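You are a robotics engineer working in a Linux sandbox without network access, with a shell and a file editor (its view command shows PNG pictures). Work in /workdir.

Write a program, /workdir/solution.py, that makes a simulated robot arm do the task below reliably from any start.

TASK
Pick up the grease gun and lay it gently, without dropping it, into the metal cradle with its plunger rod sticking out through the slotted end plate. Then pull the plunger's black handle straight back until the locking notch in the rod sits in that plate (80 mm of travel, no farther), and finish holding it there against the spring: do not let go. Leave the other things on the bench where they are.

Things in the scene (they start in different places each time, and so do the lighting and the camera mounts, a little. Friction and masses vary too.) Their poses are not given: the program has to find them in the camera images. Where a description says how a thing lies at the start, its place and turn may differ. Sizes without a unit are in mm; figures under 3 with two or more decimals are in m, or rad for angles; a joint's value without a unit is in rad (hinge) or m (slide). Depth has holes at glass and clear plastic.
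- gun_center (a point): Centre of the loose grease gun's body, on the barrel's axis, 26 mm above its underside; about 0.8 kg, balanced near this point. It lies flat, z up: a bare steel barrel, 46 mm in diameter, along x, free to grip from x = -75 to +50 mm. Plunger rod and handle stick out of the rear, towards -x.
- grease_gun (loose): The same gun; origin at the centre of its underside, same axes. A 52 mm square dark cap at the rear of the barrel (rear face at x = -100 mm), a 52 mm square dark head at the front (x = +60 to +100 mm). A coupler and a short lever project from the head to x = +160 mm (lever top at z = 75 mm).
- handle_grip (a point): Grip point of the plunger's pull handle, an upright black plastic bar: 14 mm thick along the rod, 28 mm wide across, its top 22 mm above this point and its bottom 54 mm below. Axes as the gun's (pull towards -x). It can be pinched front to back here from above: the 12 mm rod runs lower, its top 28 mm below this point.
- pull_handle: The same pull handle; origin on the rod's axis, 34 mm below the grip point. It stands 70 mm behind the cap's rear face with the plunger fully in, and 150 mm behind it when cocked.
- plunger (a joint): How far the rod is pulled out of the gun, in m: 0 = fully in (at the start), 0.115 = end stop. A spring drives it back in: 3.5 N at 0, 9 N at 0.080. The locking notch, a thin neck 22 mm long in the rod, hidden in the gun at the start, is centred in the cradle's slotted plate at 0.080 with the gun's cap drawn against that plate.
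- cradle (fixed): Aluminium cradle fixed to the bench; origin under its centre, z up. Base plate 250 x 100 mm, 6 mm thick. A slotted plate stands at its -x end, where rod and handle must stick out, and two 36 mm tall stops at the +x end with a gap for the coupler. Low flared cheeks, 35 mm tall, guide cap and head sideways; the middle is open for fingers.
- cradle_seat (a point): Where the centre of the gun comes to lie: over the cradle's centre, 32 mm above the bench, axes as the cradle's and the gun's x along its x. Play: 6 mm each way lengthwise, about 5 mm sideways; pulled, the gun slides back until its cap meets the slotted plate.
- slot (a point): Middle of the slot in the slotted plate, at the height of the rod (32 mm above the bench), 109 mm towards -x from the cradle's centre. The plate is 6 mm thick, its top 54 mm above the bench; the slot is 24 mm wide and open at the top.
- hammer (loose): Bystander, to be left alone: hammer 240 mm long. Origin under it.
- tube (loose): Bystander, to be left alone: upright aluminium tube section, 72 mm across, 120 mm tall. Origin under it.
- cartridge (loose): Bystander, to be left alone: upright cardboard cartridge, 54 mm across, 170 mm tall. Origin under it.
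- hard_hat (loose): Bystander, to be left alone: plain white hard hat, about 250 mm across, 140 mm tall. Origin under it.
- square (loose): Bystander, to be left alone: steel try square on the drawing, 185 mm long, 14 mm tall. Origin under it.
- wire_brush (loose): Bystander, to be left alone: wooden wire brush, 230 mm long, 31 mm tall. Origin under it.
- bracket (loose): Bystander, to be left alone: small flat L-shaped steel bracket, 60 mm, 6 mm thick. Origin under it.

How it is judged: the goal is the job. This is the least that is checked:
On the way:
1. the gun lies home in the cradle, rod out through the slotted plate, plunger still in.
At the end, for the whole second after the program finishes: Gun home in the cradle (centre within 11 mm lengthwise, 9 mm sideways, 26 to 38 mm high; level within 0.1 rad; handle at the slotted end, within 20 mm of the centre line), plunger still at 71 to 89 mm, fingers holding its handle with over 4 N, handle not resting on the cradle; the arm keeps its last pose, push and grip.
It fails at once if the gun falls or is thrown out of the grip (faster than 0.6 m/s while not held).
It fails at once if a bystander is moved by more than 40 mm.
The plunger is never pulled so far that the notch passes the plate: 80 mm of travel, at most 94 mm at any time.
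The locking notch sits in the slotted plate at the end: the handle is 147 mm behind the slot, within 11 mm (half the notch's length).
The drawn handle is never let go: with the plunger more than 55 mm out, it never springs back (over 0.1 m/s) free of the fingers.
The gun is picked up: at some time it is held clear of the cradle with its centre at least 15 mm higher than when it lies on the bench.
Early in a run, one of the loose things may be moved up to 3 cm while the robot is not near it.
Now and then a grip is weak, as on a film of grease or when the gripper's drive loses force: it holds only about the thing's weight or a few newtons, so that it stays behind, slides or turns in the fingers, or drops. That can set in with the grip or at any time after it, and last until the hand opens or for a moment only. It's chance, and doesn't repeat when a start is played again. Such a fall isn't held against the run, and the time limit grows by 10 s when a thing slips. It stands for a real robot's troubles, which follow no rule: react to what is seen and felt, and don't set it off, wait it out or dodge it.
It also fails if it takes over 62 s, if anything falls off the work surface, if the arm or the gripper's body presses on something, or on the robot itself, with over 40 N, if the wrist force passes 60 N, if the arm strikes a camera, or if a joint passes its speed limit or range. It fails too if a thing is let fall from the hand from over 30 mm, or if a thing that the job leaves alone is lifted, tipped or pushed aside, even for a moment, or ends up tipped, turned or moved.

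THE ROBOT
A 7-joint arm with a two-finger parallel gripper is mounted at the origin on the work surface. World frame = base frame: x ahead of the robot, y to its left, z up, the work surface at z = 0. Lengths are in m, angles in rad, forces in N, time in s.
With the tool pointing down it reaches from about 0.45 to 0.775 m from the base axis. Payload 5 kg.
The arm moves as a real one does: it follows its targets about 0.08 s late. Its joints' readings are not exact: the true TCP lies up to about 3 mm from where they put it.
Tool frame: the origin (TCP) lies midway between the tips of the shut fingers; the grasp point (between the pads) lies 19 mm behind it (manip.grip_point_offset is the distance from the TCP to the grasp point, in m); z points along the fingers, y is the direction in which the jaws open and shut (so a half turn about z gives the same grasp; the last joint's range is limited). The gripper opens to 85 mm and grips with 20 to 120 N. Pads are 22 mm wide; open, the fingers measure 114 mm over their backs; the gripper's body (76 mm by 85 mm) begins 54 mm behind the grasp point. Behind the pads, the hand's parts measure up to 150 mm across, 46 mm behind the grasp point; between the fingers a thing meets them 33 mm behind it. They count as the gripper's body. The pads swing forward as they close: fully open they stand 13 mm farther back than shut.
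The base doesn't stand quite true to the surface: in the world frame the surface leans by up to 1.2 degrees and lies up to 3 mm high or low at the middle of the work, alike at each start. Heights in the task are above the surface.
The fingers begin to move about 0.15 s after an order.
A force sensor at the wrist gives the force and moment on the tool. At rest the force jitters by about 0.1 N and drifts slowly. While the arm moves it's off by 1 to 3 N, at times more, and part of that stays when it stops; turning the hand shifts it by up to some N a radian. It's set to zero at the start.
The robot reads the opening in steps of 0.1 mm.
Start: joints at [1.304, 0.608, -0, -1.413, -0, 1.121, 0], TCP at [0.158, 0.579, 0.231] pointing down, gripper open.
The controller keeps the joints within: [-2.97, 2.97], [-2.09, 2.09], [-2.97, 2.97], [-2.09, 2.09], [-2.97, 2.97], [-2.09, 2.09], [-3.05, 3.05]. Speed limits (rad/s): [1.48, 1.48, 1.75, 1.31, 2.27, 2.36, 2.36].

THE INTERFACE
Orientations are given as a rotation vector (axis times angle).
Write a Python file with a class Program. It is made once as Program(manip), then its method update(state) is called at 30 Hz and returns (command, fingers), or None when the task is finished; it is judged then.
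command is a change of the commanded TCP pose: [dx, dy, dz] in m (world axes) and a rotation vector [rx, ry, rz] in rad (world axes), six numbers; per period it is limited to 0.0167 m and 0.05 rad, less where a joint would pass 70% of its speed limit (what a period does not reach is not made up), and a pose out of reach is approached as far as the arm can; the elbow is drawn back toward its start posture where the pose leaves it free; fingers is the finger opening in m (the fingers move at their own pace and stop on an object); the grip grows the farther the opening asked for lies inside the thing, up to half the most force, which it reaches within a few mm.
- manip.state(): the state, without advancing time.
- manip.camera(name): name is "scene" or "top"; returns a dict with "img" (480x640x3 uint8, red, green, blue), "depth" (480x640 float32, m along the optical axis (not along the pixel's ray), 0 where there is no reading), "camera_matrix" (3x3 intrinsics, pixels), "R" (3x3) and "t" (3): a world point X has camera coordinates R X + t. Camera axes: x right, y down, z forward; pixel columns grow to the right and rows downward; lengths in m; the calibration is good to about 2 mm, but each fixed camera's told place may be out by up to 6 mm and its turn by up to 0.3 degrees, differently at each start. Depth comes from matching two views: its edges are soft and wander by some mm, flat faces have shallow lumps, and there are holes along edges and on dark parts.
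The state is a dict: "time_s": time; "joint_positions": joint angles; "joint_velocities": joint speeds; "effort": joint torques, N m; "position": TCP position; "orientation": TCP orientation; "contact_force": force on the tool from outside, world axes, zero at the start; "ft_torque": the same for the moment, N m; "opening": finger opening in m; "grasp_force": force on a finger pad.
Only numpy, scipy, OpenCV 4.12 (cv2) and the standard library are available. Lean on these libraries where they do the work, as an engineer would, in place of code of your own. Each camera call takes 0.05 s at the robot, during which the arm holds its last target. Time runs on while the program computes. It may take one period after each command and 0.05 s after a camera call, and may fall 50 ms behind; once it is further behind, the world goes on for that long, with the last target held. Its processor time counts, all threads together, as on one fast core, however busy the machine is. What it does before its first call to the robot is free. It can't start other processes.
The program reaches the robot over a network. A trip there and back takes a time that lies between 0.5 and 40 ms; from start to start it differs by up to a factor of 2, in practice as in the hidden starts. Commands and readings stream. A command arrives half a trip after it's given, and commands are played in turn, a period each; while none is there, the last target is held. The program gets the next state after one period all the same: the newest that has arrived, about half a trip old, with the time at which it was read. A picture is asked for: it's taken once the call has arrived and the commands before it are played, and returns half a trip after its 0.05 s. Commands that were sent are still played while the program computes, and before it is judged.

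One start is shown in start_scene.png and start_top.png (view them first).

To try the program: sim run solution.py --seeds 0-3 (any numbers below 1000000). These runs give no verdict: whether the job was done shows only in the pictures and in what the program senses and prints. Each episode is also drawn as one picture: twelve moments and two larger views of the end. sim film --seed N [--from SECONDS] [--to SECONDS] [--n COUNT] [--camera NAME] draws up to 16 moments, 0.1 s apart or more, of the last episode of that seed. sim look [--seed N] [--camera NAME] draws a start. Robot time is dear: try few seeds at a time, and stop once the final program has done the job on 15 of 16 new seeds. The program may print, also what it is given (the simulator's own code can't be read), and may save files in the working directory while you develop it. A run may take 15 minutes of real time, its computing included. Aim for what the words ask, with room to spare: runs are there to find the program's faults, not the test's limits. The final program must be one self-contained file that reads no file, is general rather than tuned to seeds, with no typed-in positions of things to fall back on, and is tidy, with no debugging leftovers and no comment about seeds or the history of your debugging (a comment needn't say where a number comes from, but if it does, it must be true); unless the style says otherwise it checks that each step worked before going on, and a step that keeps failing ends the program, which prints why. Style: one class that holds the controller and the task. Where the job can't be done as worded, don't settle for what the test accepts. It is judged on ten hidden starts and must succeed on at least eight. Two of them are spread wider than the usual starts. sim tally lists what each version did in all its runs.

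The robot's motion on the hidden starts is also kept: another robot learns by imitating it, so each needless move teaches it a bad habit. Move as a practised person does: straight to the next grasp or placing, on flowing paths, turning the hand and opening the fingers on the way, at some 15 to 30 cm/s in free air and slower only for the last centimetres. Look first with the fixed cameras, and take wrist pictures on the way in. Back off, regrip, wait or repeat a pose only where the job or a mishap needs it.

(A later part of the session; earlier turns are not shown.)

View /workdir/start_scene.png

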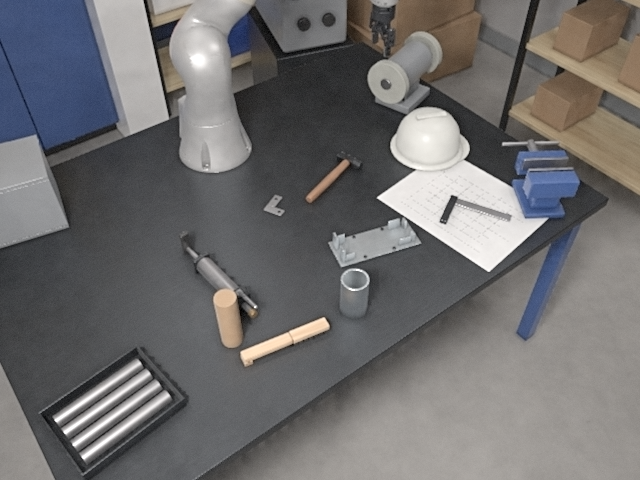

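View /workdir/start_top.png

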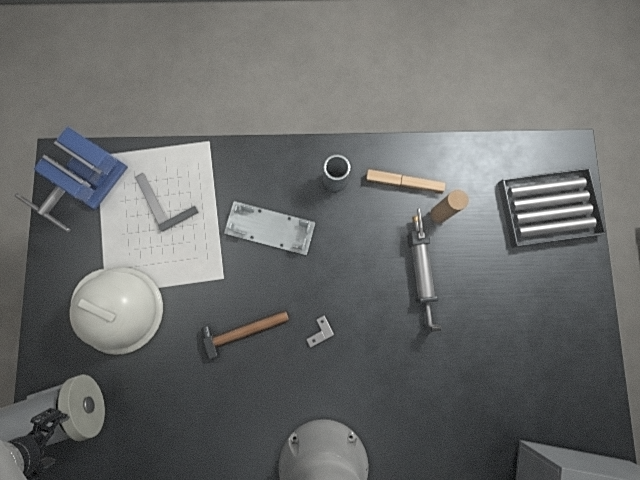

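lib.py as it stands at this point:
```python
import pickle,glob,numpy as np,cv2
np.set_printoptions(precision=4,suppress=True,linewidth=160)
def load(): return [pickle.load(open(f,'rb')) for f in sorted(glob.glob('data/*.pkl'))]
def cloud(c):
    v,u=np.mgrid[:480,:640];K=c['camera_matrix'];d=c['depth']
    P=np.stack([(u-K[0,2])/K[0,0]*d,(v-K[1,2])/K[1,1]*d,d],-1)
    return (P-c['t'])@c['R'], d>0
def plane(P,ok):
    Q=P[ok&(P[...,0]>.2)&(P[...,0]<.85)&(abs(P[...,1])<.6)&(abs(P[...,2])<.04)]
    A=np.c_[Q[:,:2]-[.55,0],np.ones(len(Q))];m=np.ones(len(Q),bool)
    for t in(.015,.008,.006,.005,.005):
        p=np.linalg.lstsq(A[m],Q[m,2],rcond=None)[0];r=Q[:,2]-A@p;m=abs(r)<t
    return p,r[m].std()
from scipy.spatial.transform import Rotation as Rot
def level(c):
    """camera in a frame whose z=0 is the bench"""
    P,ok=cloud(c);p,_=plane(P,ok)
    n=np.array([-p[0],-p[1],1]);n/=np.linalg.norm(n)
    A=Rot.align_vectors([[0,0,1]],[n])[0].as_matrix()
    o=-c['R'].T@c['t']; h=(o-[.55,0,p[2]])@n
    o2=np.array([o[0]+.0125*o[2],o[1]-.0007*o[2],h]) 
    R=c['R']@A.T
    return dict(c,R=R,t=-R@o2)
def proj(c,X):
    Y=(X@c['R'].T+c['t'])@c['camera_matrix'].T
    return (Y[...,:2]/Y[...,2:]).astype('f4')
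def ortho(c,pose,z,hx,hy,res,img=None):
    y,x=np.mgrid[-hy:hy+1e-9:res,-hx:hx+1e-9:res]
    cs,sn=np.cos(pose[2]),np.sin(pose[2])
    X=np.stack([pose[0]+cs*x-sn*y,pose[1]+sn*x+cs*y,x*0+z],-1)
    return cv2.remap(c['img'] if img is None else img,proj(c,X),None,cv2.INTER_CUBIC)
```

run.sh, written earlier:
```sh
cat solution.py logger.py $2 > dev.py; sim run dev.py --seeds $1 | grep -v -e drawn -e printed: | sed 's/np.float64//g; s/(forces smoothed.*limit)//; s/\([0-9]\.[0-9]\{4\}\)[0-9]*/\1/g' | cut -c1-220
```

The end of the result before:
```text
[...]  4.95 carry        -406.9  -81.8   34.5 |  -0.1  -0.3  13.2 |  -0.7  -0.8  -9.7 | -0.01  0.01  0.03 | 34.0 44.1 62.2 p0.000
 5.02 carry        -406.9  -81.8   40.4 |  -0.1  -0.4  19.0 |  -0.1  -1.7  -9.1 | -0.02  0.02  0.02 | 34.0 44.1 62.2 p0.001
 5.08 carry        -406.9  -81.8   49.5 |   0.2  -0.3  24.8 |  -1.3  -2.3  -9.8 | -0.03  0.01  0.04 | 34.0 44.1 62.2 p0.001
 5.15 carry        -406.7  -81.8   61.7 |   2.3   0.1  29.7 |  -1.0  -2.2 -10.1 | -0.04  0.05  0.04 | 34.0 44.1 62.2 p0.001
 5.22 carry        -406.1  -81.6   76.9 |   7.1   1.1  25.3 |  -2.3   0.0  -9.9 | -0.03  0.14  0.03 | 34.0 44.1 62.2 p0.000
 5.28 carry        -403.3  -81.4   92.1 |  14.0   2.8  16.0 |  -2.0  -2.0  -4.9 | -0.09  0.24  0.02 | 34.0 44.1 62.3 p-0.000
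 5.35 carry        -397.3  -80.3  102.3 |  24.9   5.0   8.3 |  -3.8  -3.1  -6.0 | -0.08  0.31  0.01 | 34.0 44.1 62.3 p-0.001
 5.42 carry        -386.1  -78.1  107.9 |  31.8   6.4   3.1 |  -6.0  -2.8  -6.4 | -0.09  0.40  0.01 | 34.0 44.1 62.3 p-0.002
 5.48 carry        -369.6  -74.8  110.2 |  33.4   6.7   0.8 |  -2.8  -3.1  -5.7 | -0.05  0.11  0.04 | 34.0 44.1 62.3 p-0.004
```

```bash
cd /workdir; cp solution.py v2_backup.py; cat > solution.py <<'E'
"""Lay the grease gun into its cradle, draw the plunger back and hold it.

All planning is done in the bench frame: the world frame, tilted and shifted so
that the work surface is z = 0. A pose is [x, y, z, yaw, pitch, roll]. The hand's
pose is that of the grasp point, with the fingers pointing down at zero pitch and
roll; the gun's is that of its centre.
"""
import itertools

import cv2
import numpy as np
from scipy import ndimage, optimize
from scipy.spatial.transform import Rotation

DT = 1 / 30
UP = np.array([0.0, 0.0, 1.0])
FINGERS_DOWN = Rotation.from_euler("x", np.pi)
ATTEMPTS = 5

# The robot.
BASE_HOLES = np.array([[0.0778, 0.0778], [0.0778, -0.0778]])  # front mounting holes
BASE_HOLES_Z = 0.025
SHOULDER_Z, UPPER_ARM, FOREARM, WRIST_TO_GRASP = 0.36, 0.42, 0.40, 0.281
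JOINT_RATES = np.array([0.9, 0.8, 1.45])  # planned top speeds of the base, elbow and last joint
WRIST_RANGE = 2.7
MIN_REACH = 0.45
WORK_MIDDLE = np.array([0.55, 0.0])
OPEN = 0.085
SQUEEZE = 0.012  # how far inside a thing the fingers are sent
FIRM = 30        # pad force of a sound grip

# Motion.
SPEED, TURN_RATE = 0.29, 1.35
SPEED_UP, SLOW_DOWN, SWERVE = 0.7, 0.4, 1.3  # accelerations
TOUCH_SPEED = 0.018
PULL_SPEED = 0.07
LOOK_DISTANCES = (0.19, 0.08)  # from the grasp, for the pictures on the way in
LOOK_Z = 0.15

# The gun, about its centre: boxes (centre, half sizes) and rods (x from, x to, radius).
GUN_BOXES = np.array([[-94, 0, 0, 6, 26, 26],    # cap
                      [80, 0, 0, 20, 26, 26],    # head
                      [-170, 0, 18, 7, 14, 38],  # handle
                      [82, 0, 34, 8, 7, 8],      # lever pivot
                      [120, 0, 44, 40, 4, 5]]) / 1000
GUN_RODS = np.array([[-88, 60, 23], [-165, -100, 6], [100, 148, 8]]) / 1000
GUN_AXIS_Z = 0.026
BARREL, HANDLE = 0.046, 0.014
HANDLE_GRIP = np.array([-0.170, 0.0, 0.034])
GRIP_ABOVE_AXIS = 0.005
STROKE = 0.080
GUN_SUPPORT = 250  # fewest depth points on the gun's shape for a sighting

# The cradle, and the gun's centre on its way in.
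BOLTS = np.array([[45, 41], [45, -41], [-45, 41], [-45, -41]]) / 1000
BOLTS_Z = 0.007
DOT_CONTRAST = 0.3
SEAT_Z = 0.032
PLAY = 0.006
CARRY_Z = 0.106
TOUCH_Z = 0.071    # the underside is then above the stops and below the plate's top
STAND_OFF = 0.012  # the cap comes down this far ahead of the slotted plate
PLATE_GAP = 0.002
NOSE_UP = 0.05     # the cap lands first, and the gun swings level between the pads

# Heights as the depth camera sees them: (x from, x to, |y| from, |y| to, height).
GUN_RELIEF = np.array([[-195, 175, 0, 50, 0], [-102, 102, 0, 26, 50], [-170, -100, 0, 6, 30],
                       [-180, -160, 0, 16, 50], [100, 160, 0, 7, 50]]) / 1000
CRADLE_RELIEF = np.array([[-135, 135, 0, 58, 0], [-125, 125, 0, 50, 6], [-103, -77, 32, 43, 23],
                          [62, 98, 32, 43, 25], [104, 114, 16, 40, 27],
                          [-114, -104, 12, 40, 40]]) / 1000

# Outlines for the clearance test, about the grasp point: (x, y, lowest z, radius).
HAND_OUTLINE = np.array([[0, -46, -15, 14], [0, 46, -15, 14], [0, -40, 35, 36], [0, 40, 35, 36],
                         [0, 0, 130, 70]]) / 1000
GUN_OUTLINE = np.array([[x, 0, -31, 28 if abs(x) < 100 else 15] for x in range(-165, 156, 32)]) / 1000

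# Grids: maps of the bench, and the distance to the gun's surface.
CELL, MAP_CORNER, MAP_SHAPE = 0.006, np.array([-0.05, -0.85]), (175, 284)
LEVEL_STEP, TALLEST_THING = 0.01, 0.21
FIELD_STEP, FIELD_CORNER, FIELD_SHAPE = 0.002, np.array([-0.22, -0.07, -0.07]), (211, 71, 86)


class Program:
    """The task is a generator that yields one command per period.

    A step that can be tried again returns what went wrong, or None.
    """

    def __init__(self, manip):
        self.manip = manip
        self.gun_field = self._gun_field()
        self.gun_templates = self._templates(GUN_RELIEF)
        self.cradle_templates = self._templates(CRADLE_RELIEF)
        self.fingers = OPEN
        self.steps = self._task()

    def update(self, state):
        self.state = state
        try:
            return next(self.steps, None)
        except RuntimeError as reason:
            self._report(f"stopping: {reason}")
            return None

    def _report(self, message):
        print(f"{self.state['time_s']:.1f} s: {message}")

    # ------------------------------------------------------------------ task

    def _task(self):
        self._survey()
        yield from self._lay_gun()
        yield from self._reach_handle()
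        yield from self._cock()

    def _lay_gun(self):
        held, looks = False, LOOK_DISTANCES
        for _ in range(ATTEMPTS):
            trouble = None if held else (yield from self._pick(looks))
            trouble = trouble or (yield from self._carry()) or (yield from self._seat())
            if not trouble:
                return
            self._report(trouble)
            held, looks = self._holds(BARREL), ()
            if held:
                yield from self._look_in_hand()
            else:
                yield from self._look_again()
                if self._gun_is_home():
                    return
        raise RuntimeError("the gun could not be laid in the cradle")

    def _pick(self, looks):
        """Grip the barrel, looking on the way in whether the gun has been moved."""
        path = self._plan([self._choose_grasp()], HAND_OUTLINE, self.gun[2] + 0.1, 0.035)
        for distance in looks:
            near = np.argmax(np.linalg.norm(path[:, :3] - path[-1, :3], axis=1) < distance)
            yield from self._follow(path[:near])
            path = path[near:]
            points = self._points(self._view("scene"))
            seen, support = self._fit_gun(points[points[:, 2] < self.gun[2] + 0.065], self.gun, 0.036)
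            if support < GUN_SUPPORT:
                return "the gun is no longer where it was"
            change = (seen - self.gun) * [1, 1, 0, 1, 0, 0]
            print('late', (change*1000).round(1), round(support))  #DBG
            if np.hypot(*change[:2]) > 0.005 or abs(change[3]) > 0.06:
                self.gun = self.gun + change
                if distance == looks[-1]:
                    path = self._timed(self._route(self.pose, path[-1] + change, self.pose[2] - 0.01, 0.012))
                else:
                    path = path + self._ease(np.arange(len(path)) / (0.55 * len(path)))[:, None] * change
        yield from self._follow(path[:-3])
        self.fingers = BARREL - SQUEEZE
        yield from self._follow(path[-3:])
        return (yield from self._squeeze(BARREL))

    def _choose_grasp(self):
        """A hand pose on the barrel with room for the fingers and the least turning."""
        def effort(yaw, turn):
            allowed = self._wrist_allows(self.gun, yaw) and self._wrist_allows(self.cradle, yaw + turn)
            return not allowed, abs(yaw - self.pose[3]) + 2 * abs(turn)

        yaws = self.gun[3] + np.pi * np.arange(-4, 5)
        turns = self._wrap(self.cradle[3] - self.gun[3]) + 2 * np.pi * np.arange(-1, 2)
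        yaw, _ = min(itertools.product(yaws, turns), key=lambda pair: effort(*pair))
        # A gun that lies rolled is righted half by the hand's lean here and half at the cradle.
        lean = np.array([0, 0, 0, 0, 0, -self.gun[5] / 2])
        grips = [self._compose(lean, np.array([x, 0, GRIP_ABOVE_AXIS, yaw - self.gun[3], 0, 0]))
                 for x in (0, -0.01, 0.01, -0.02, 0.02)]
        hands = np.array([self._compose(self.gun, grip) for grip in grips])
        gaps = self._gaps(hands, HAND_OUTLINE)
        best = np.argmax(gaps.clip(max=0.006))
        if gaps[best] < -0.008:
            raise RuntimeError("there is no room for the fingers beside the gun")
        self.gun_in_hand = self._relative(grips[best], np.zeros(6))
        hands[best, 3] = yaw + self._wrap(hands[best, 3] - yaw)
        return hands[best]

    def _carry(self):
        """Bring the gun over the cradle, its cap a little ahead of the slotted plate."""
        goal = self._hand_for(STAND_OFF - PLAY, TOUCH_Z, -NOSE_UP)
        goals = [goal + [0, 0, 0, turn, 0, 0] for turn in (0, -2 * np.pi, 2 * np.pi)]
        outline = np.vstack([HAND_OUTLINE, self._held_outline()])
        height = max(goal[2] + CARRY_Z - TOUCH_Z, self.pose[2] + 0.05 * (self.gun[2] > SEAT_Z + 0.01))
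        path = self._plan(goals, outline, height, 0.022)
        lifted = path[:, 2] > height - 0.004
        look = np.argmax(lifted & (np.linalg.norm(path[:, :2] - goal[:2], axis=1) < 0.27))
        start, rest = self.pose, self._force()
        for index, pose in enumerate(path):
            if index == look and abs(self._sight_in_hand()[4] - self.gun_in_hand[4]) > 0.12:
                return "the gun has turned in the fingers"
            yield self._command(pose)
            if not self._holds(BARREL):
                return "the gun slipped out of the fingers"
            if self.state["grasp_force"] < FIRM and self._room_below(start):
                yield from self._lower(GUN_AXIS_Z - self.gun_in_hand[2] if self._off(start) else start[2])
                yield from self._release()
                return "the grip went weak, so the gun was set down"
            if index < 8:
                rest = self._force()
            elif np.linalg.norm(self._force()[:2] - rest[:2]) > 25 or self._force()[2] > 12:
                return "the gun ran into something"
        yield from self._arrive()

    def _off(self, pose):
        return np.linalg.norm(self.pose[:2] - pose[:2]) > 0.01

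    def _room_below(self, start):
        """Whether the held gun can be put straight down: where it was taken from, or on bare bench."""
        low = np.r_[self.pose[:2], GUN_AXIS_Z, self.pose[3:]]
        return not self._off(start) or self._gaps(low[None], np.vstack([HAND_OUTLINE, self._held_outline()]))[0] > 0.02

    def _held_outline(self):
        return GUN_OUTLINE * [np.cos(self.gun_in_hand[3]), 1, 1, 1] + [self.gun_in_hand[0], 0, 0, 0]

    def _hand_for(self, x, z, pitch):
        """The hand pose that holds the gun at a place on the cradle's centre plane."""
        gun = self._compose(self.cradle, np.array([x, 0, z, 0, pitch, 0]))
        hand = self._compose(gun, self._relative(self.gun_in_hand, np.zeros(6)))
        hand[3] = self.pose[3] + self._wrap(hand[3] - self.pose[3])
        return hand

    def _seat(self):
        """Draw the gun back until its cap touches the slotted plate, lower it and let go."""
        for _ in range(3):
            yield self._shift(-TOUCH_SPEED / 2 * DT * self.ahead)
        rest = self._loads()
        for _ in range(int(2 * STAND_OFF / TOUCH_SPEED / DT)):
            yield self._shift(-TOUCH_SPEED * DT * self.ahead)
            if not self._holds(BARREL):
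                return "the gun slipped out of the fingers"
            if (rest[1] - self._moment()) @ self.side > 0.3:
                break
        else:
            return "the cap did not meet the slotted plate"
        touch = self._position()
        print('touch', self._local(self.cradle, touch)[0] + PLAY)  #DBG
        yield self._shift(((touch - self.pose[:3]) @ self.ahead + PLATE_GAP) * self.ahead)
        above = yield from self._lower(self._hand_for(0, SEAT_Z, -NOSE_UP)[2], rest)
        print('seat', above, self._local(self.cradle, self.pose[:3])[1])  #DBG
        if not self._holds(BARREL):
            return "the gun slipped out of the fingers"
        if above > 0.014:
            return "the gun does not go down into the cradle"
        yield from self._release()
        if abs(above) > 0.005:
            return "the gun came to rest at an unexpected height"
        self.cap_gap = (self.pose[:3] - touch) @ self.ahead
        across = self._local(self.cradle, self._place(self.pose, self.gun_in_hand[:3]))[1]
        self.gun = self._compose(self.cradle, np.array([self.cap_gap - PLAY, across, SEAT_Z, 0, 0, 0]))

    def _lower(self, height, rest=None):
        """Lower the gun until it is borne, giving way sideways. Returns how far above `height` the hand stopped."""
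        if rest is None:
            yield from self._wait(0.2)
            rest = self._loads()
        jaws = self._turn(self.pose).apply([0, 1, 0])
        for _ in range(int(8 / DT)):
            push, moment = self._loads() - rest
            left = self.pose[2] - height
            if push[2] > 9 or left < -0.007 or not self._holds(BARREL):
                break
            landing = (abs(moment @ jaws) - 0.03) / 0.05 if left < 0.018 else (push[2] - 2) / 2
            speed = 0.004 + np.clip(4 * (left - 0.01), 0.011, 0.045) * np.clip(1 - landing, 0, 1)
            give = (0.003 * (push - push.clip(-2, 2)) * [1, 1, 0]).clip(-0.015, 0.015)
            yield self._shift((give - speed * UP) * DT)
        yield self._shift((self._position()[2] - self.pose[2]) * UP)
        return self.pose[2] - height

    def _look_again(self):
        """Lift the empty hand clear and find the gun wherever it has come to lie."""
        self.fingers = OPEN
        yield from self._wait(0.6, lambda: self.state["opening"] > 0.06)
        yield from self._move(np.r_[self.pose[:2], max(self.pose[2], LOOK_Z), self.pose[3], 0, 0])
        yield from self._arrive()
        points = np.vstack([self._points(self._view(name)) for name in ("top", "scene")])
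        x, y, z = self._local(self.pose, points).T
        on_hand = (abs(x) < 0.05) & (abs(y) < 0.09) & (z > -0.03)
        self.gun = self._find_gun(points[~on_hand], tilted=True)
        self.cap_gap = None
        print('again', self.gun.round(3), self._relative(self.cradle, self.gun).round(3))  #DBG
        if abs(self.gun[5]) > 0.7:
            raise RuntimeError("the gun lies on its side")
        if self.gun[2] < SEAT_Z + 0.002 and np.all(np.abs(self.gun[4:]) < [0.05, 0.2]):
            self.gun[4:] = 0

    def _gun_is_home(self):
        error = self._relative(self.cradle, self.gun) - [0, 0, SEAT_Z, 0, 0, 0]
        return np.all(np.abs(error) < [0.013, 0.012, 0.007, 0.08, 0.06, 0.2])

    def _look_in_hand(self):
        """Hold the gun up and measure how it has slid or turned between the pads."""
        height = max(self.pose[2], CARRY_Z + 0.02)
        yield from self._move(np.r_[self.pose[:2], height, self.pose[3:]])
        yield from self._arrive()
        change = self._sight_in_hand() - self.gun_in_hand
        print('inhand', change.round(3))  #DBG
        self.gun_in_hand += change * (np.abs(change) > [0.008, np.inf, 0.006, np.inf, 0.06, np.inf])

    def _reach_handle(self):
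        spot = self._place(self.gun, HANDLE_GRIP)
        spot[2] = SEAT_Z + HANDLE_GRIP[2]
        yaws = self.cradle[3] + np.pi / 2 + np.pi * np.arange(-3, 3)
        goals = [np.r_[spot, yaw, 0, 0] for yaw in yaws if abs(yaw - self.pose[3]) < 0.6 * np.pi]
        for pose in self._plan(goals, HAND_OUTLINE, spot[2] + 0.06, 0.018):
            if pose[2] > spot[2] + 0.03:
                self.fingers = HANDLE + 0.026
            yield self._command(pose)
        yield from self._arrive()

    def _cock(self):
        """Pinch the handle front to back and draw it until the notch sits in the plate."""
        rest = self._loads()
        handle = yield from self._feel_handle(rest[1])
        cocked = HANDLE_GRIP[0] - PLAY - STROKE
        if self.cap_gap is not None:
            print('handle', handle - self.cap_gap - STROKE - cocked, self.cap_gap)  #DBG
            cocked += np.clip(handle - self.cap_gap - STROKE - cocked, -0.005, 0.005)
        travel = cocked - self._local(self.cradle, self.pose[:3])[0]
        path = self._timed(np.linspace(self.pose, self.pose + np.r_[travel * self.ahead, 0, 0, 0], 40), PULL_SPEED)
        for _ in range(ATTEMPTS):
            trouble = (yield from self._squeeze(HANDLE)) or (yield from self._pull(path))
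            if not trouble:
                break
            self._report(trouble)
            yield from self._release(HANDLE)
        else:
            raise RuntimeError("the handle could not be held")
        spring = (self._force() - rest[0]) @ self.ahead
        short = self._local(self.cradle, self._position())[0] - cocked
        if spring < 4 or abs(short) > 0.004:
            raise RuntimeError(f"the plunger is not drawn: {spring:.1f} N, {1000 * short:.0f} mm short")
        self._report(f"holding the drawn plunger against {spring:.1f} N")

    def _feel_handle(self, rest):
        """Close slowly. The first finger to touch tells where the handle stands along the cradle."""
        middle = self._local(self.cradle, self.pose[:3])[0]
        for _ in range(int(1 / DT)):
            self.fingers = max(self.fingers - 0.002, HANDLE - SQUEEZE)
            before = self.state["opening"]
            yield self._command(self.pose)
            moment = (self._moment() - rest) @ self.side
            slack = max((before + self.state["opening"]) / 2 - HANDLE, 0)
            if slack == 0 or (abs(moment) > 0.2 and self.state["opening"] < before):
                return middle - np.sign(moment) * slack / 2
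        return middle

    def _pull(self, path):
        """Go on along the path while the grip is sound, and ease the plunger back in while it is not."""
        index = 0
        for _ in range(6 * len(path)):
            yield self._command(path[min(index, len(path) - 1)])
            index = index + 1 if self._firm(HANDLE) else min(index, len(path)) - 1
            if index < 0:
                return "the grip on the handle went weak, so the plunger was eased back in"
            if index > len(path) + 8:
                return None
        raise RuntimeError("the grip on the handle keeps failing")

    # --------------------------------------------------------------- fingers

    def _holds(self, width):
        return self.fingers < width and abs(self.state["opening"] + 0.0013 - width) < 0.004

    def _firm(self, width):
        return self._holds(width) and self.state["grasp_force"] > FIRM

    def _squeeze(self, width):
        """Close on a thing, and once more if the grip is weak."""
        for retry in (False, True):
            if retry:
                self._report("the grip is weak, gripping again")
                yield from self._release(width)
            self.fingers = width - SQUEEZE
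            if (yield from self._wait(0.8, lambda: self._firm(width))):
                return None
            if not self._holds(width):
                break
        self.fingers = width + 0.02
        return "no sound grip"

    def _release(self, width=BARREL):
        self.fingers = width + 0.02
        yield from self._wait(0.6, lambda: self.state["opening"] > width + 0.005)

    # ---------------------------------------------------------------- motion

    def _command(self, pose):
        """The command that takes the hand's target to a pose."""
        (old_tcp, old_turn), (tcp, turn) = self._tcp(self.pose), self._tcp(pose)
        self.pose = np.array(pose)
        return np.r_[tcp - old_tcp, (turn * old_turn.inv()).as_rotvec()], self.fingers

    def _shift(self, step):
        return self._command(self.pose + np.r_[step, 0, 0, 0])

    def _follow(self, path):
        for pose in path:
            yield self._command(pose)

    def _move(self, goal):
        yield from self._follow(self._timed(np.linspace(self.pose, goal, 20)))

    def _wait(self, seconds, done=lambda: False):
        """Hold still until a condition is met. Returns whether it was met in time."""
        for _ in range(round(seconds / DT)):
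            if done():
                return True
            yield self._command(self.pose)
        return done()

    def _arrive(self):
        """Let the arm catch up, and make up any way that the controller has cut off."""
        def error():
            difference = self._measured_pose() - self.pose
            return np.r_[difference[:3], self._wrap(difference[3:])]

        if not (yield from self._wait(0.5, lambda: np.all(np.abs(error()) < [0.002] * 3 + [0.01] * 3))):
            print('resync', error().round(4))  #DBG
            goal, self.pose = self.pose, self.pose + error()
            yield from self._move(goal)
            yield from self._wait(0.2)

    def _tcp(self, pose):
        """World position and orientation of the TCP at a hand pose."""
        turn = self.bench_turn * self._turn(pose) * FINGERS_DOWN
        grasp = self.bench_turn.apply(pose[:3]) + self.bench_origin
        return grasp + turn.apply(self.manip.grip_point_offset * UP), turn

    def _measured_pose(self):
        turn = Rotation.from_rotvec(self.state["orientation"])
        grasp = self.state["position"] - turn.apply(self.manip.grip_point_offset * UP)
        return np.r_[self.bench_turn.inv().apply(grasp - self.bench_origin),
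                     (self.bench_turn.inv() * turn * FINGERS_DOWN).as_euler("ZYX")]

    def _position(self):
        return self._measured_pose()[:3]

    def _loads(self):
        """Force and moment on the tool."""
        return self.bench_turn.inv().apply([self.state["contact_force"], self.state["ft_torque"]])

    def _force(self):
        return self._loads()[0]

    def _moment(self):
        return self._loads()[1]

    # -------------------------------------------------------------- planning

    @staticmethod
    def _wrist_allows(spot, yaw):
        return abs(np.arctan2(spot[1], spot[0]) - yaw) < WRIST_RANGE

    def _plan(self, goals, outline, height, rounding):
        """The quickest timed path to one of the goals that keeps an outline clear of other things."""
        goals = [goal for goal in goals if self._wrist_allows(goal, goal[3])]
        if not goals:
            raise RuntimeError("the wrist cannot turn far enough")
        lifts, bulges = (0, 0.05, 0.13), (0, 0.04, -0.04, 0.08, -0.08, 0.13, 0.18)
        windows = ((0, 0.92), (0.35, 0.95), (0, 0.55))
        best_cost, best = np.inf, None
        for goal, lift, bulge, window in itertools.product(goals, lifts, bulges, windows):
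            travel = np.linalg.norm(goal[:2] - self.pose[:2]) / SPEED
            share = window[1] - window[0]
            cost = (max(abs(goal[3] - self.pose[3]) / TURN_RATE, share * travel) + (1 - share) * travel
                    + 4 * abs(bulge) + 15 * lift)
            if cost >= best_cost:
                continue
            route = self._route(self.pose, goal, height + lift, rounding, bulge, window)
            reach = np.hypot(route[:, 0], route[:, 1])
            cost += 1000 * max(min(MIN_REACH, reach[0], reach[-1]) - 0.005 - reach.min(), 0)
            gaps = self._gaps(route[route[:, 2] > height - 0.015][::3], outline)
            cost += 200 * max(np.clip(min(gaps[0], gaps[-1]), 0.02, 0.045) - gaps.min(), 0)
            if cost < best_cost:
                best_cost, best = cost, route
                info = (lift, bulge, window, gaps.min(), gaps[0], gaps[-1])  #DBG
        print('plan', round(best_cost,2), info[:3], np.round(info[3:],3))  #DBG
        return self._timed(best)

    def _route(self, start, goal, height, rounding, bulge=0.0, window=(0, 1)):
        """Up, across and down, with rounded corners. The hand turns within a window of the way across."""
        u = np.linspace(0, 1, 40)[:, None]
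        across = start + u * (goal - start)
        chord = goal[:2] - start[:2]
        normal = np.array([-chord[1], chord[0]]) / max(np.linalg.norm(chord), 1e-6)
        across[:, :2] += 4 * u * (1 - u) * bulge * normal * np.sign(normal @ start[:2])
        across[:, 2] = np.linspace(max(start[2], height), max(goal[2], height), len(u))
        turned = np.clip((u - window[0]) / (window[1] - window[0]), 0, 1)
        across[:, 3:] = start[3:] + turned * (goal[3:] - start[3:])
        corners = np.vstack([start, across, goal])
        way, step = self._way(corners), 0.004
        even = np.linspace(0, way[-1], int(way[-1] / step) + 3)
        route = np.column_stack([np.interp(even, way, column) for column in corners.T])
        pad = int(4 * rounding / step) + 1
        route = np.pad(route, ((pad, pad), (0, 0)), "reflect", reflect_type="odd")
        return ndimage.gaussian_filter1d(route, rounding / step, axis=0)[pad:-pad]

    @staticmethod
    def _way(route):
        """Way gone along a route, a turn counting as the distance that takes as long."""
        steps = np.diff(route, axis=0)
        parts = [np.linalg.norm(steps[:, :3], axis=1), np.linalg.norm(steps[:, 3:], axis=1) * SPEED / TURN_RATE]
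        return np.r_[0, np.cumsum(np.linalg.norm(parts, ord=3, axis=0) + 1e-7)]

    def _timed(self, route, speed=SPEED):
        """One pose per period along a route, from rest to rest, slowing for bends and for the joints."""
        way = self._way(route)
        x, y, z, yaw = route[:, :4].T
        span = x ** 2 + y ** 2 + (z + WRIST_TO_GRASP - SHOULDER_Z) ** 2
        elbow = np.arccos(np.clip((span - UPPER_ARM ** 2 - FOREARM ** 2) / (2 * UPPER_ARM * FOREARM), -1, 1))
        joints = np.column_stack([np.arctan2(y, x), elbow, np.arctan2(y, x) - yaw])
        strain = (np.abs(np.gradient(joints, way, axis=0)) / JOINT_RATES).max(axis=1)
        bend = np.linalg.norm(np.gradient(np.gradient(route[:, :3], way, axis=0), way, axis=0), axis=1)
        limit = 1 / np.max([np.full(len(way), 1 / speed), strain, np.sqrt(bend / SWERVE)], axis=0)
        even = np.linspace(0, way[-1], 400)
        middle = (even[1:] + even[:-1]) / 2
        pace = np.minimum(np.interp(middle, way, limit),
                          np.sqrt(2 * np.minimum(SPEED_UP * middle, SLOW_DOWN * (way[-1] - middle))))
        times = np.r_[0, np.cumsum(np.diff(even) / pace)]
        gone = np.interp(np.arange(1, times[-1] / DT + 1) * DT, times, even)
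        return np.column_stack([np.interp(gone, way, column) for column in route.T])

    def _gaps(self, poses, outline):
        """The least sideways gap between an outline and other things at each hand pose."""
        spots = poses[:, :1] + 1j * poses[:, 1:2] + np.exp(1j * poses[:, 3:4]) * (outline[:, 0] + 1j * outline[:, 1])
        index = [(poses[:, 2:3] + outline[:, 2]) / LEVEL_STEP,
                 (spots.real - MAP_CORNER[0]) / CELL, (spots.imag - MAP_CORNER[1]) / CELL]
        distances = ndimage.map_coordinates(self.free_space, index, order=1, mode="nearest")
        return (distances - outline[:, 3]).min(axis=1)

    # ------------------------------------------------------------ perception

    def _survey(self):
        """Calibrate both cameras, find the cradle and the gun, and map the rest of the bench."""
        shots = {name: self.manip.camera(name) for name in ("top", "scene")}
        self._calibrate(shots)
        self.pose = self._measured_pose()
        top = self._view("top", shots["top"])
        points = self._points(top)
        self.cradle = self._find_cradle(top, points)
        self.ahead, self.side, _ = self._turn(self.cradle).as_matrix().T
        self.gun = self._find_gun(points, tilted=False)
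        seen, support = self._fit_gun(self._points(self._view("scene", shots["scene"])), self.gun, 0.012)
        print('cradle', self.cradle[:4].round(3), 'gun', self.gun[:4].round(3), 'scene', ((seen-self.gun)*1000)[:4].round(1), round(support))  #DBG
        if support > GUN_SUPPORT:
            self.mounts["scene"]["place"][:2] += (self.gun - seen)[:2]
        self._map_obstacles(points)

    def _calibrate(self, shots):
        """Set up the bench frame, level each camera on the bench and centre the top one on the robot's base."""
        planes = {name: self._bench_plane(shot) for name, shot in shots.items()}
        slope_x, slope_y, height = np.mean(list(planes.values()), axis=0)
        self.bench_turn = Rotation.align_vectors([-slope_x, -slope_y, 1], UP)[0]
        # The cameras' heights are less certain than the bench's, so they shift it only a little.
        self.bench_origin = (np.clip(height / 2, -0.002, 0.002) - WORK_MIDDLE @ [slope_x, slope_y]) * UP
        self.mounts = {}
        for name, (slope_x, slope_y, height) in planes.items():
            lean = Rotation.align_vectors([-slope_x, -slope_y, 1], UP)[0]
            told = -shots[name]["R"].T @ shots[name]["t"]
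            place = self.bench_turn.inv().apply(told - self.bench_origin)
            ranged = (told - np.r_[WORK_MIDDLE, height]) @ lean.apply(UP)
            place[2] = (place[2] + ranged) / 2
            self.mounts[name] = {"R": shots[name]["R"] @ lean.as_matrix(), "place": place, "scale": place[2] / ranged}
        base, contrast = self._find_dots(self._view("top", shots["top"]), np.zeros(6), BASE_HOLES, BASE_HOLES_Z, [0])
        if contrast > DOT_CONTRAST:
            self.mounts["top"]["place"][:2] -= base[:2]
        else:
            self._report("the base's holes are not seen, so the top camera's told place is used")

    def _bench_plane(self, shot):
        """Slopes of the bench, and its height at the middle of the work, as one camera sees them."""
        points = self._points({**shot, "place": -shot["R"].T @ shot["t"]}, stride=3)
        points = points[np.all(np.abs(points - np.r_[WORK_MIDDLE, 0]) < [0.35, 0.6, 0.04], axis=1)]
        terms = np.c_[points[:, :2] - WORK_MIDDLE, np.ones(len(points))]
        flat = np.ones(len(points), bool)
        for limit in (0.015, 0.008, 0.006, 0.006, 0.006):
            plane = np.linalg.lstsq(terms[flat], points[flat, 2], rcond=None)[0]
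            flat = np.abs(terms @ plane - points[:, 2]) < limit
        return plane

    def _view(self, name, shot=None):
        """A picture with its camera's corrected pose in the bench frame."""
        shot, mount = shot or self.manip.camera(name), self.mounts[name]
        return {**shot, **mount, "depth": shot["depth"] * np.float32(mount["scale"])}

    @staticmethod
    def _points(view, stride=1):
        depth = view["depth"][::stride, ::stride]
        rows, columns = np.nonzero(depth)
        pixels = np.column_stack([columns * stride, rows * stride, np.ones(len(rows))]) * depth[rows, columns, None]
        return pixels @ (np.linalg.inv(view["camera_matrix"]).T @ view["R"]) + view["place"]

    @staticmethod
    def _height_map(points):
        """The greatest height in each cell, -1 where nothing was seen."""
        cells = np.rint((points[:, :2] - MAP_CORNER) / CELL).astype(int)
        inside = np.all((cells >= 0) & (cells < MAP_SHAPE), axis=1)
        heights = np.full(MAP_SHAPE, -1.0)
        np.maximum.at(heights, tuple(cells[inside].T), points[inside, 2])
        return heights.astype(np.float32)

    def _map_obstacles(self, points):
        """For each level above the bench, the distance to the nearest thing that comes within 15 mm of it."""
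        points = points[(points[:, 2] > 0.016) & (points[:, 2] < TALLEST_THING)]
        x, y, z = self._local(self.gun, points).T
        on_gun = (np.hypot(x - x.clip(-0.17, 0.15), y) < 0.05) & (z < 0.07)
        heights = self._height_map(points[~on_gun])
        self.free_space = np.array([
            cv2.distanceTransform(np.uint8(heights < level - 0.015), cv2.DIST_L2, 5).clip(max=100) * CELL
            for level in np.arange(0, TALLEST_THING + 0.03, LEVEL_STEP)])

    @staticmethod
    def _relief(relief, x, y):
        """Height of a relief at places in its own frame, -1 outside it."""
        heights = np.full(x.shape, -1, np.float32)
        for x_from, x_to, y_from, y_to, height in relief:
            heights[(x >= x_from) & (x <= x_to) & (abs(y) >= y_from) & (abs(y) <= y_to)] = height
        return heights

    def _templates(self, relief):
        """A relief drawn at each heading, as (heading, heights, mask)."""
        half = int(np.hypot(relief[0, 0], relief[0, 3]) / CELL)
        x, y = np.mgrid[-half:half + 1, -half:half + 1] * CELL
        templates = []
        for yaw in np.radians(np.arange(0, 360, 6)):
            local = (x + 1j * y) * np.exp(-1j * yaw)
            heights = self._relief(relief, local.real, local.imag)
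            templates.append((yaw, heights.clip(0), np.float32(heights >= 0)))
        return templates

    @staticmethod
    def _matches(heights, templates):
        """The best pose for each template in a height map, the best first."""
        found = []
        for yaw, template, mask in templates:
            misfit = cv2.matchTemplate(heights, template, cv2.TM_SQDIFF, mask=mask)
            least, _, (column, row), _ = cv2.minMaxLoc(misfit)
            spot = MAP_CORNER + (np.array([row, column]) + len(mask) // 2) * CELL
            found.append((least / mask.sum(), np.r_[spot, 0, yaw, 0, 0]))
        return [pose for _, pose in sorted(found, key=lambda match: match[0])]

    def _find_dots(self, view, guess, dots, height, turns):
        """Refine a pose by a pattern of small dark dots. Returns the pose and the dots' contrast."""
        step, search, blur = 0.001, 0.018, 2.5
        half = np.abs(dots).max(axis=0) + search + 0.015
        x, y = np.mgrid[-half[0]:half[0]:step, -half[1]:half[1]:step]
        spots = self._place(guess, np.c_[x.ravel(), y.ravel(), np.full(x.size, height)])
        pixels = (spots - view["place"]) @ (view["camera_matrix"] @ view["R"]).T
        pixels = np.float32(pixels[:, :2] / pixels[:, 2:]).reshape(*x.shape, 2)
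        shade = np.log(cv2.remap(view["img"], pixels, None, cv2.INTER_CUBIC).mean(axis=2) + 20)
        # The Hessian's smaller eigenvalue is large on dark dots and small on edges.
        xx, yy, xy = (blur ** 2 * ndimage.gaussian_filter(shade, blur, order) for order in ((2, 0), (0, 2), (1, 1)))
        darkness = np.sqrt(np.maximum((xx + yy) / 2 - np.hypot((xx - yy) / 2, xy), 0))

        def best_of(*ranges):
            dx, dy, turn = np.array(np.meshgrid(*ranges)).reshape(3, -1)
            at = dx + 1j * dy + np.exp(1j * turn) * (dots[:, :1] + 1j * dots[:, 1:])
            index = [(at.real + half[0]) / step, (at.imag + half[1]) / step]
            score = ndimage.map_coordinates(darkness, index, order=1).mean(axis=0)
            best = score.argmax()
            return dx[best], dy[best], turn[best], score[best]

        coarse, fine = np.arange(-search, search, step), np.linspace(-1, 1, 9)
        dx, dy, turn, _ = best_of(coarse, coarse, turns)
        dx, dy, turn, contrast = best_of(dx + step * fine, dy + step * fine, turn + np.ptp(turns) / len(turns) * fine)
        return np.r_[self._place(guess, [dx, dy, 0]), guess[3] + turn, 0, 0], contrast

    def _find_cradle(self, view, points):
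        """Match the posts in depth, refine on the bolts, then tell the ends apart by their heights."""
        heights = self._height_map(points).clip(0, 0.08)
        for guess in self._matches(heights, self.cradle_templates)[:20]:
            pose, contrast = self._find_dots(view, guess, BOLTS, BOLTS_Z, np.arange(-7, 8) * 0.015)
            if contrast > DOT_CONTRAST:
                break
        else:
            raise RuntimeError("the cradle was not found")
        x, y, z = self._local(pose, points).T
        over = (abs(x) < 0.12) & (abs(y) < 0.048) & (z < 0.06)
        forward, backward = (np.mean((self._relief(CRADLE_RELIEF, way * x[over], y[over]) - z[over]) ** 2)
                             for way in (1, -1))
        pose[3] = self._wrap(pose[3] + (np.pi if backward < forward else 0))
        return pose

    def _find_gun(self, points, tilted):
        """Match the gun's relief anywhere on the bench, then fit its shape each way round."""
        points = points[points[:, 2] < 0.15]
        heights = self._height_map(points)
        heights = np.where(heights < -0.5, np.float32(0.02), heights.clip(0, 0.05))
        guess = self._matches(heights, self.gun_templates)[0] + [0, 0, GUN_AXIS_Z, 0, 0, 0]
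        points = points[np.linalg.norm(points - guess[:3], axis=1) < 0.25]
        rolls = (0, -np.pi / 2, np.pi / 2) if tilted else (0,)
        leeway = {"rises": np.arange(0, 0.06, 0.008), "pitches": np.linspace(-0.3, 0.3, 7)} if tilted else {}
        fits = [self._fit_gun(points, guess + [0, 0, 0, turn, 0, roll], 0.012, **leeway)
                for turn, roll in itertools.product((0, np.pi), rolls)]
        print('fits', [round(f[1]) for f in fits])  #DBG
        gun, support = max(fits, key=lambda fit: fit[1])
        if support < 2 * GUN_SUPPORT:
            raise RuntimeError("the gun was not found")
        return gun

    def _sight_in_hand(self):
        """The held gun's pose in the hand, from the ends that stick out past the fingers."""
        points = self._points(self._view("scene"))
        self.state = self.manip.state()
        hand = self._measured_pose()
        points = points[points[:, 2] > 0.057]
        points = points[np.abs(self._local(hand, points)[:, 0]) > 0.045]
        seen, support = self._fit_gun(points, self._compose(hand, self.gun_in_hand), 0.018,
                                      pitches=np.linspace(-0.5, 0.5, 11))
        print('sight', (self._relative(hand, seen) - self.gun_in_hand).round(3), round(support))  #DBG
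        return self._relative(hand, seen) if support > GUN_SUPPORT else self.gun_in_hand

    @staticmethod
    def _gun_field():
        grid = np.moveaxis(np.indices(FIELD_SHAPE), 0, -1) * FIELD_STEP + FIELD_CORNER
        radial = np.hypot(grid[..., 1], grid[..., 2])
        beyond = [np.abs(grid - box[:3]) - box[3:] for box in GUN_BOXES]
        beyond += [np.stack([np.abs(grid[..., 0] - (rear + front) / 2) - (front - rear) / 2, radial - radius], -1)
                   for rear, front, radius in GUN_RODS]
        return np.min([np.linalg.norm(d.clip(0), axis=-1) + d.max(axis=-1).clip(max=0) for d in beyond], axis=0)

    def _gun_distance(self, local, order=1):
        index = np.moveaxis((local - FIELD_CORNER) / FIELD_STEP, -1, 0)
        return ndimage.map_coordinates(self.gun_field, index, order=order, mode="nearest")

    def _fit_gun(self, points, guess, search, rises=(0,), pitches=(0,)):
        """Fit the gun's shape to the points near a guess; it may tilt only if several pitches are tried.

        Returns the pose and the number of points that lie on it.
        """
        def support(local):
            return np.exp(-(self._gun_distance(local, order=0) / 0.005) ** 2).sum(axis=-1)

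        points = points[points[:, 2] > 0.015]
        x, y, z = (self._local(guess * [1, 1, 1, 1, 0, 0], points)).T
        points = points[(abs(x) < 0.19 + search) & (abs(y) < 0.06 + search) & (abs(z) < 0.12)]
        if len(points) < GUN_SUPPORT:
            return guess, 0
        sample = points[::len(points) // 500 + 1]
        offsets = np.arange(-search, search + 0.001, 0.006)
        shifts = self._turn(guess * [0, 0, 0, 1, 0, 0]).apply(list(itertools.product(offsets, offsets, rises)))
        starts = []
        for pitch in pitches:
            pose = guess + [0, 0, 0, 0, pitch, 0]
            scores = support(self._local(pose, sample[::2] - shifts[:, None]))
            starts.append((scores.max(), pose + np.r_[shifts[scores.argmax()], 0, 0, 0]))
        start = max(starts, key=lambda scored: scored[0])[1]
        free = np.diag([1, 1, 1, 10, 10, 30])[:6 if len(pitches) > 1 else 4]
        fit = optimize.least_squares(lambda change: self._gun_distance(self._local(start + change @ free, sample)),
                                     np.zeros(len(free)), loss="cauchy", f_scale=0.003, x_scale=0.005,
                                     ftol=1e-4, max_nfev=20)
        pose = start + fit.x @ free
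        return pose, support(self._local(pose, points))

    # -------------------------------------------------------------- geometry

    @staticmethod
    def _turn(pose):
        return Rotation.from_euler("ZYX", pose[3:])

    def _place(self, pose, local):
        return np.asarray(local) @ self._turn(pose).as_matrix().T + pose[:3]

    def _local(self, pose, points):
        return (points - pose[:3]) @ self._turn(pose).as_matrix()

    def _compose(self, pose, local):
        return np.r_[self._place(pose, local[:3]), (self._turn(pose) * self._turn(local)).as_euler("ZYX")]

    def _relative(self, pose, other):
        return np.r_[self._local(pose, other[:3]), (self._turn(pose).inv() * self._turn(other)).as_euler("ZYX")]

    @staticmethod
    def _wrap(angle):
        return (angle + np.pi) % (2 * np.pi) - np.pi

    @staticmethod
    def _ease(share):
        return (1 - np.cos(np.pi * np.clip(share, 0, 1))) / 2
E
cat > off.py <<'E'
from lib import *
import time,sys,solution
cv2.setNumThreads(1)
class M:
    grip_point_offset=.0187
    def camera(s,n):
        s.k[n]=s.k.get(n,0)+1
        return s.d[n if s.k[n]==1 else n+'2']
m=M();p=solution.Program(m)
for i,d in enumerate(load()):
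    m.d=d;m.k={};p.state=d['state'];print('---',i);t=time.process_time()
    p._survey();t1=time.process_time()
    ts=[];gen=p._pick(solution.LOOK_DISTANCES);P=[]
    for c in gen: ts.append(time.process_time());P.append(c[0])
    P=np.array(P);print('survey %.2f plan %.2f late %.3f'%(t1-t,ts[0]-t1,np.diff(ts).max()),np.linalg.norm(P[:,:3],axis=1).max(),np.linalg.norm(P[:,3:],axis=1).max())
    g=p._find_gun(np.vstack([p._points(p._view(n)) for n in('top','scene')]),True);print((g-p.gun).round(3))
E
OMP_NUM_THREADS=1 OPENBLAS_NUM_THREADS=1 python3 off.py | grep -v late\ \\[; sh run.sh 5-6
```

```text
--- 0
fits [1259, 999]
cradle [0.482 0.033 0.    1.306] gun [ 0.552 -0.317  0.024  0.78 ] scene [ 5.   3.4 -1.9 -4.7] 1290
plan 3.69 (0, 0.08, (0, 0.92)) [0.086 0.53  0.091]
survey 1.04 plan 0.02 late 0.054 0.009666516725192283 0.005584209367495279
fits [2500, 2250, 2331, 2049, 1991, 2008]
[-0.001 -0.    -0.001  0.003 -0.005  0.009]
--- 1
fits [1284, 1022]
cradle [0.583 0.073 0.    1.627] gun [ 0.434 -0.342  0.025  4.79 ] scene [-1.8  0.1  0.1  9.9] 1024
plan 3.83 (0, 0.13, (0, 0.92)) [0.127 0.53  0.127]
survey 0.96 plan 0.02 late 0.038 0.009667562734660596 0.0037430525487593762
fits [2324, 2141, 2152, 1929, 1907, 1895]
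[ 0.     0.001  0.    -0.013 -0.005 -0.014]
--- 2
fits [1379, 1094]
cradle [0.573 0.256 0.    1.873] gun [ 0.424 -0.232  0.026  1.154] scene [ 6.5  8.5 -0.8  7.2] 1001
plan 3.46 (0, 0.13, (0, 0.92)) [0.082 0.53  0.217]
survey 0.93 plan 0.02 late 0.048 0.009667367765962222 0.001830278237301237
fits [2333, 2143, 2127, 1996, 1941, 1977]
[-0.001 -0.001 -0.    -0.015 -0.003 -0.06 ]
--- 3
fits [1347, 1117]
cradle [0.684 0.11  0.    1.257] gun [ 0.554 -0.352  0.025  4.045] scene [-4.7  7.  -1.2 -1.2] 1265
plan 3.81 (0, 0.08, (0, 0.92)) [0.087 0.53  0.122]
survey 0.94 plan 0.01 late 0.036 0.00966652856127367 0.004134235097969025
fits [2618, 2412, 2446, 2150, 2141, 2124]
[ 0.001  0.001  0.    -0.009 -0.006  0.029]
--- 4
fits [1324, 1078]
cradle [0.662 0.039 0.    1.298] gun [ 0.469 -0.422  0.025  5.166] scene [-1.3  3.6  0.4  7.2] 1102
plan 4.13 (0, 0.13, (0, 0.92)) [0.078 0.53  0.078]
survey 0.88 plan 0.02 late 0.041 0.009664472322425257 0.02297731297937656
fits [2308, 2102, 2119, 1884, 1856, 1887]
[-0.     0.001 -0.    -0.002  0.001  0.116]
--- 5
fits [1392, 1159]
cradle [0.596 0.115 0.    1.428] gun [ 0.416 -0.247  0.026  0.76 ] scene [ 6.7  3.8  1.2 -6.4] 1033
plan 3.7 (0, 0.18, (0, 0.92)) [0.099 0.53  0.202]
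survey 0.85 plan 0.02 late 0.033 0.010087317419061529 0.006533939390841844
fits [2388, 2198, 2180, 2023, 1988, 1992]
[ 0.004  0.004 -0.    -0.001  0.002  0.064]
--- 6
fits [1215, 990]
cradle [0.587 0.192 0.    1.399] gun [ 0.522 -0.222  0.024  5.251] scene [ 6.5  1.8  1.2 -1.9] 1110
plan 3.35 (0, 0.08, (0, 0.92)) [0.072 0.53  0.205]
survey 0.86 plan 0.01 late 0.038 0.009659622452600974 0.025795929788532724
fits [2345, 2088, 2096, 1885, 1855, 1857]
[-0.001  0.001  0.    -0.002  0.013  0.002]
--- 7
fits [1389, 1136]
cradle [0.454 0.183 0.    1.489] gun [ 0.479 -0.226  0.026  0.595] scene [  1.1  -4.   -1.3 -29.8] 1230
plan 3.5 (0, 0.13, (0, 0.92)) [0.096 0.53  0.212]
survey 0.85 plan 0.02 late 0.046 0.009666202010721677 0.008497434107985943
fits [992, 994, 1003, 1015, 1022, 1020]
[ 0.242 -0.031  0.024  3.588 -0.04  -1.564]
seed 5: ran (17.03 s, 0.23 s of it while the program computed)
  peaks : {'wrist_N': 23.79, 'joint_speed': 0.43}
    fits [1392, 1159]
    cradle [0.596 0.115 0.    1.428] gun [ 0.416 -0.247  0.026  0.76 ] scene [ 6.7  3.8  1.2 -6.4] 1033
    plan 3.7 (0, 0.18, (0, 0.92)) [0.099 0.53  0.202]
    LOG 0812
    late [-2.3  0.4  0.  -2.3  0.   0. ] 1050
    late [ -3.8  -4.2   0.  -20.2   0.    0. ] 1069
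    plan 1.43 (0, 0, (0, 0.92)) [0.141 0.197 0.145]
    sight [-0.013  0.004 -0.002 -0.043  0.002 -0.016] 610
    touch -0.0086
    seat 0.0003 7.4815e-05
    plan 1.21 (0, 0, (0, 0.92)) [0.132 0.137 0.171]
    handle 0.0 0.0025
seed 6: ran (16.88 s, 0.41 s of it while the program computed)
  peaks : {'wrist_N': 19.31, 'joint_speed': 0.4}
    fits [1389, 1136]
    cradle [0.454 0.183 0.    1.489] gun [ 0.479 -0.226  0.026  0.595] scene [  1.1  -4.   -1.3 -29.8] 1230
    plan 3.5 (0, 0.13, (0, 0.92)) [0.096 0.53  0.212]
    LOG 1691
    late [ 22.1  -4.5  -0.  -10.5   0.    0. ] 1167
    late [ 0.  -0.1 -0.  -1.7  0.   0. ] 1174
    plan 1.46 (0, 0, (0, 0.92)) [0.086 0.164 0.086]
    sight [-0.011 -0.005 -0.002 -0.008 -0.003  0.027] 617
    touch -0.0050
    seat 0.0007 4.3593e-05
    plan 1.21 (0, 0, (0, 0.92)) [0.239 0.239 0.282]
    handle -5.5511e-17 0.0025
2 run
```

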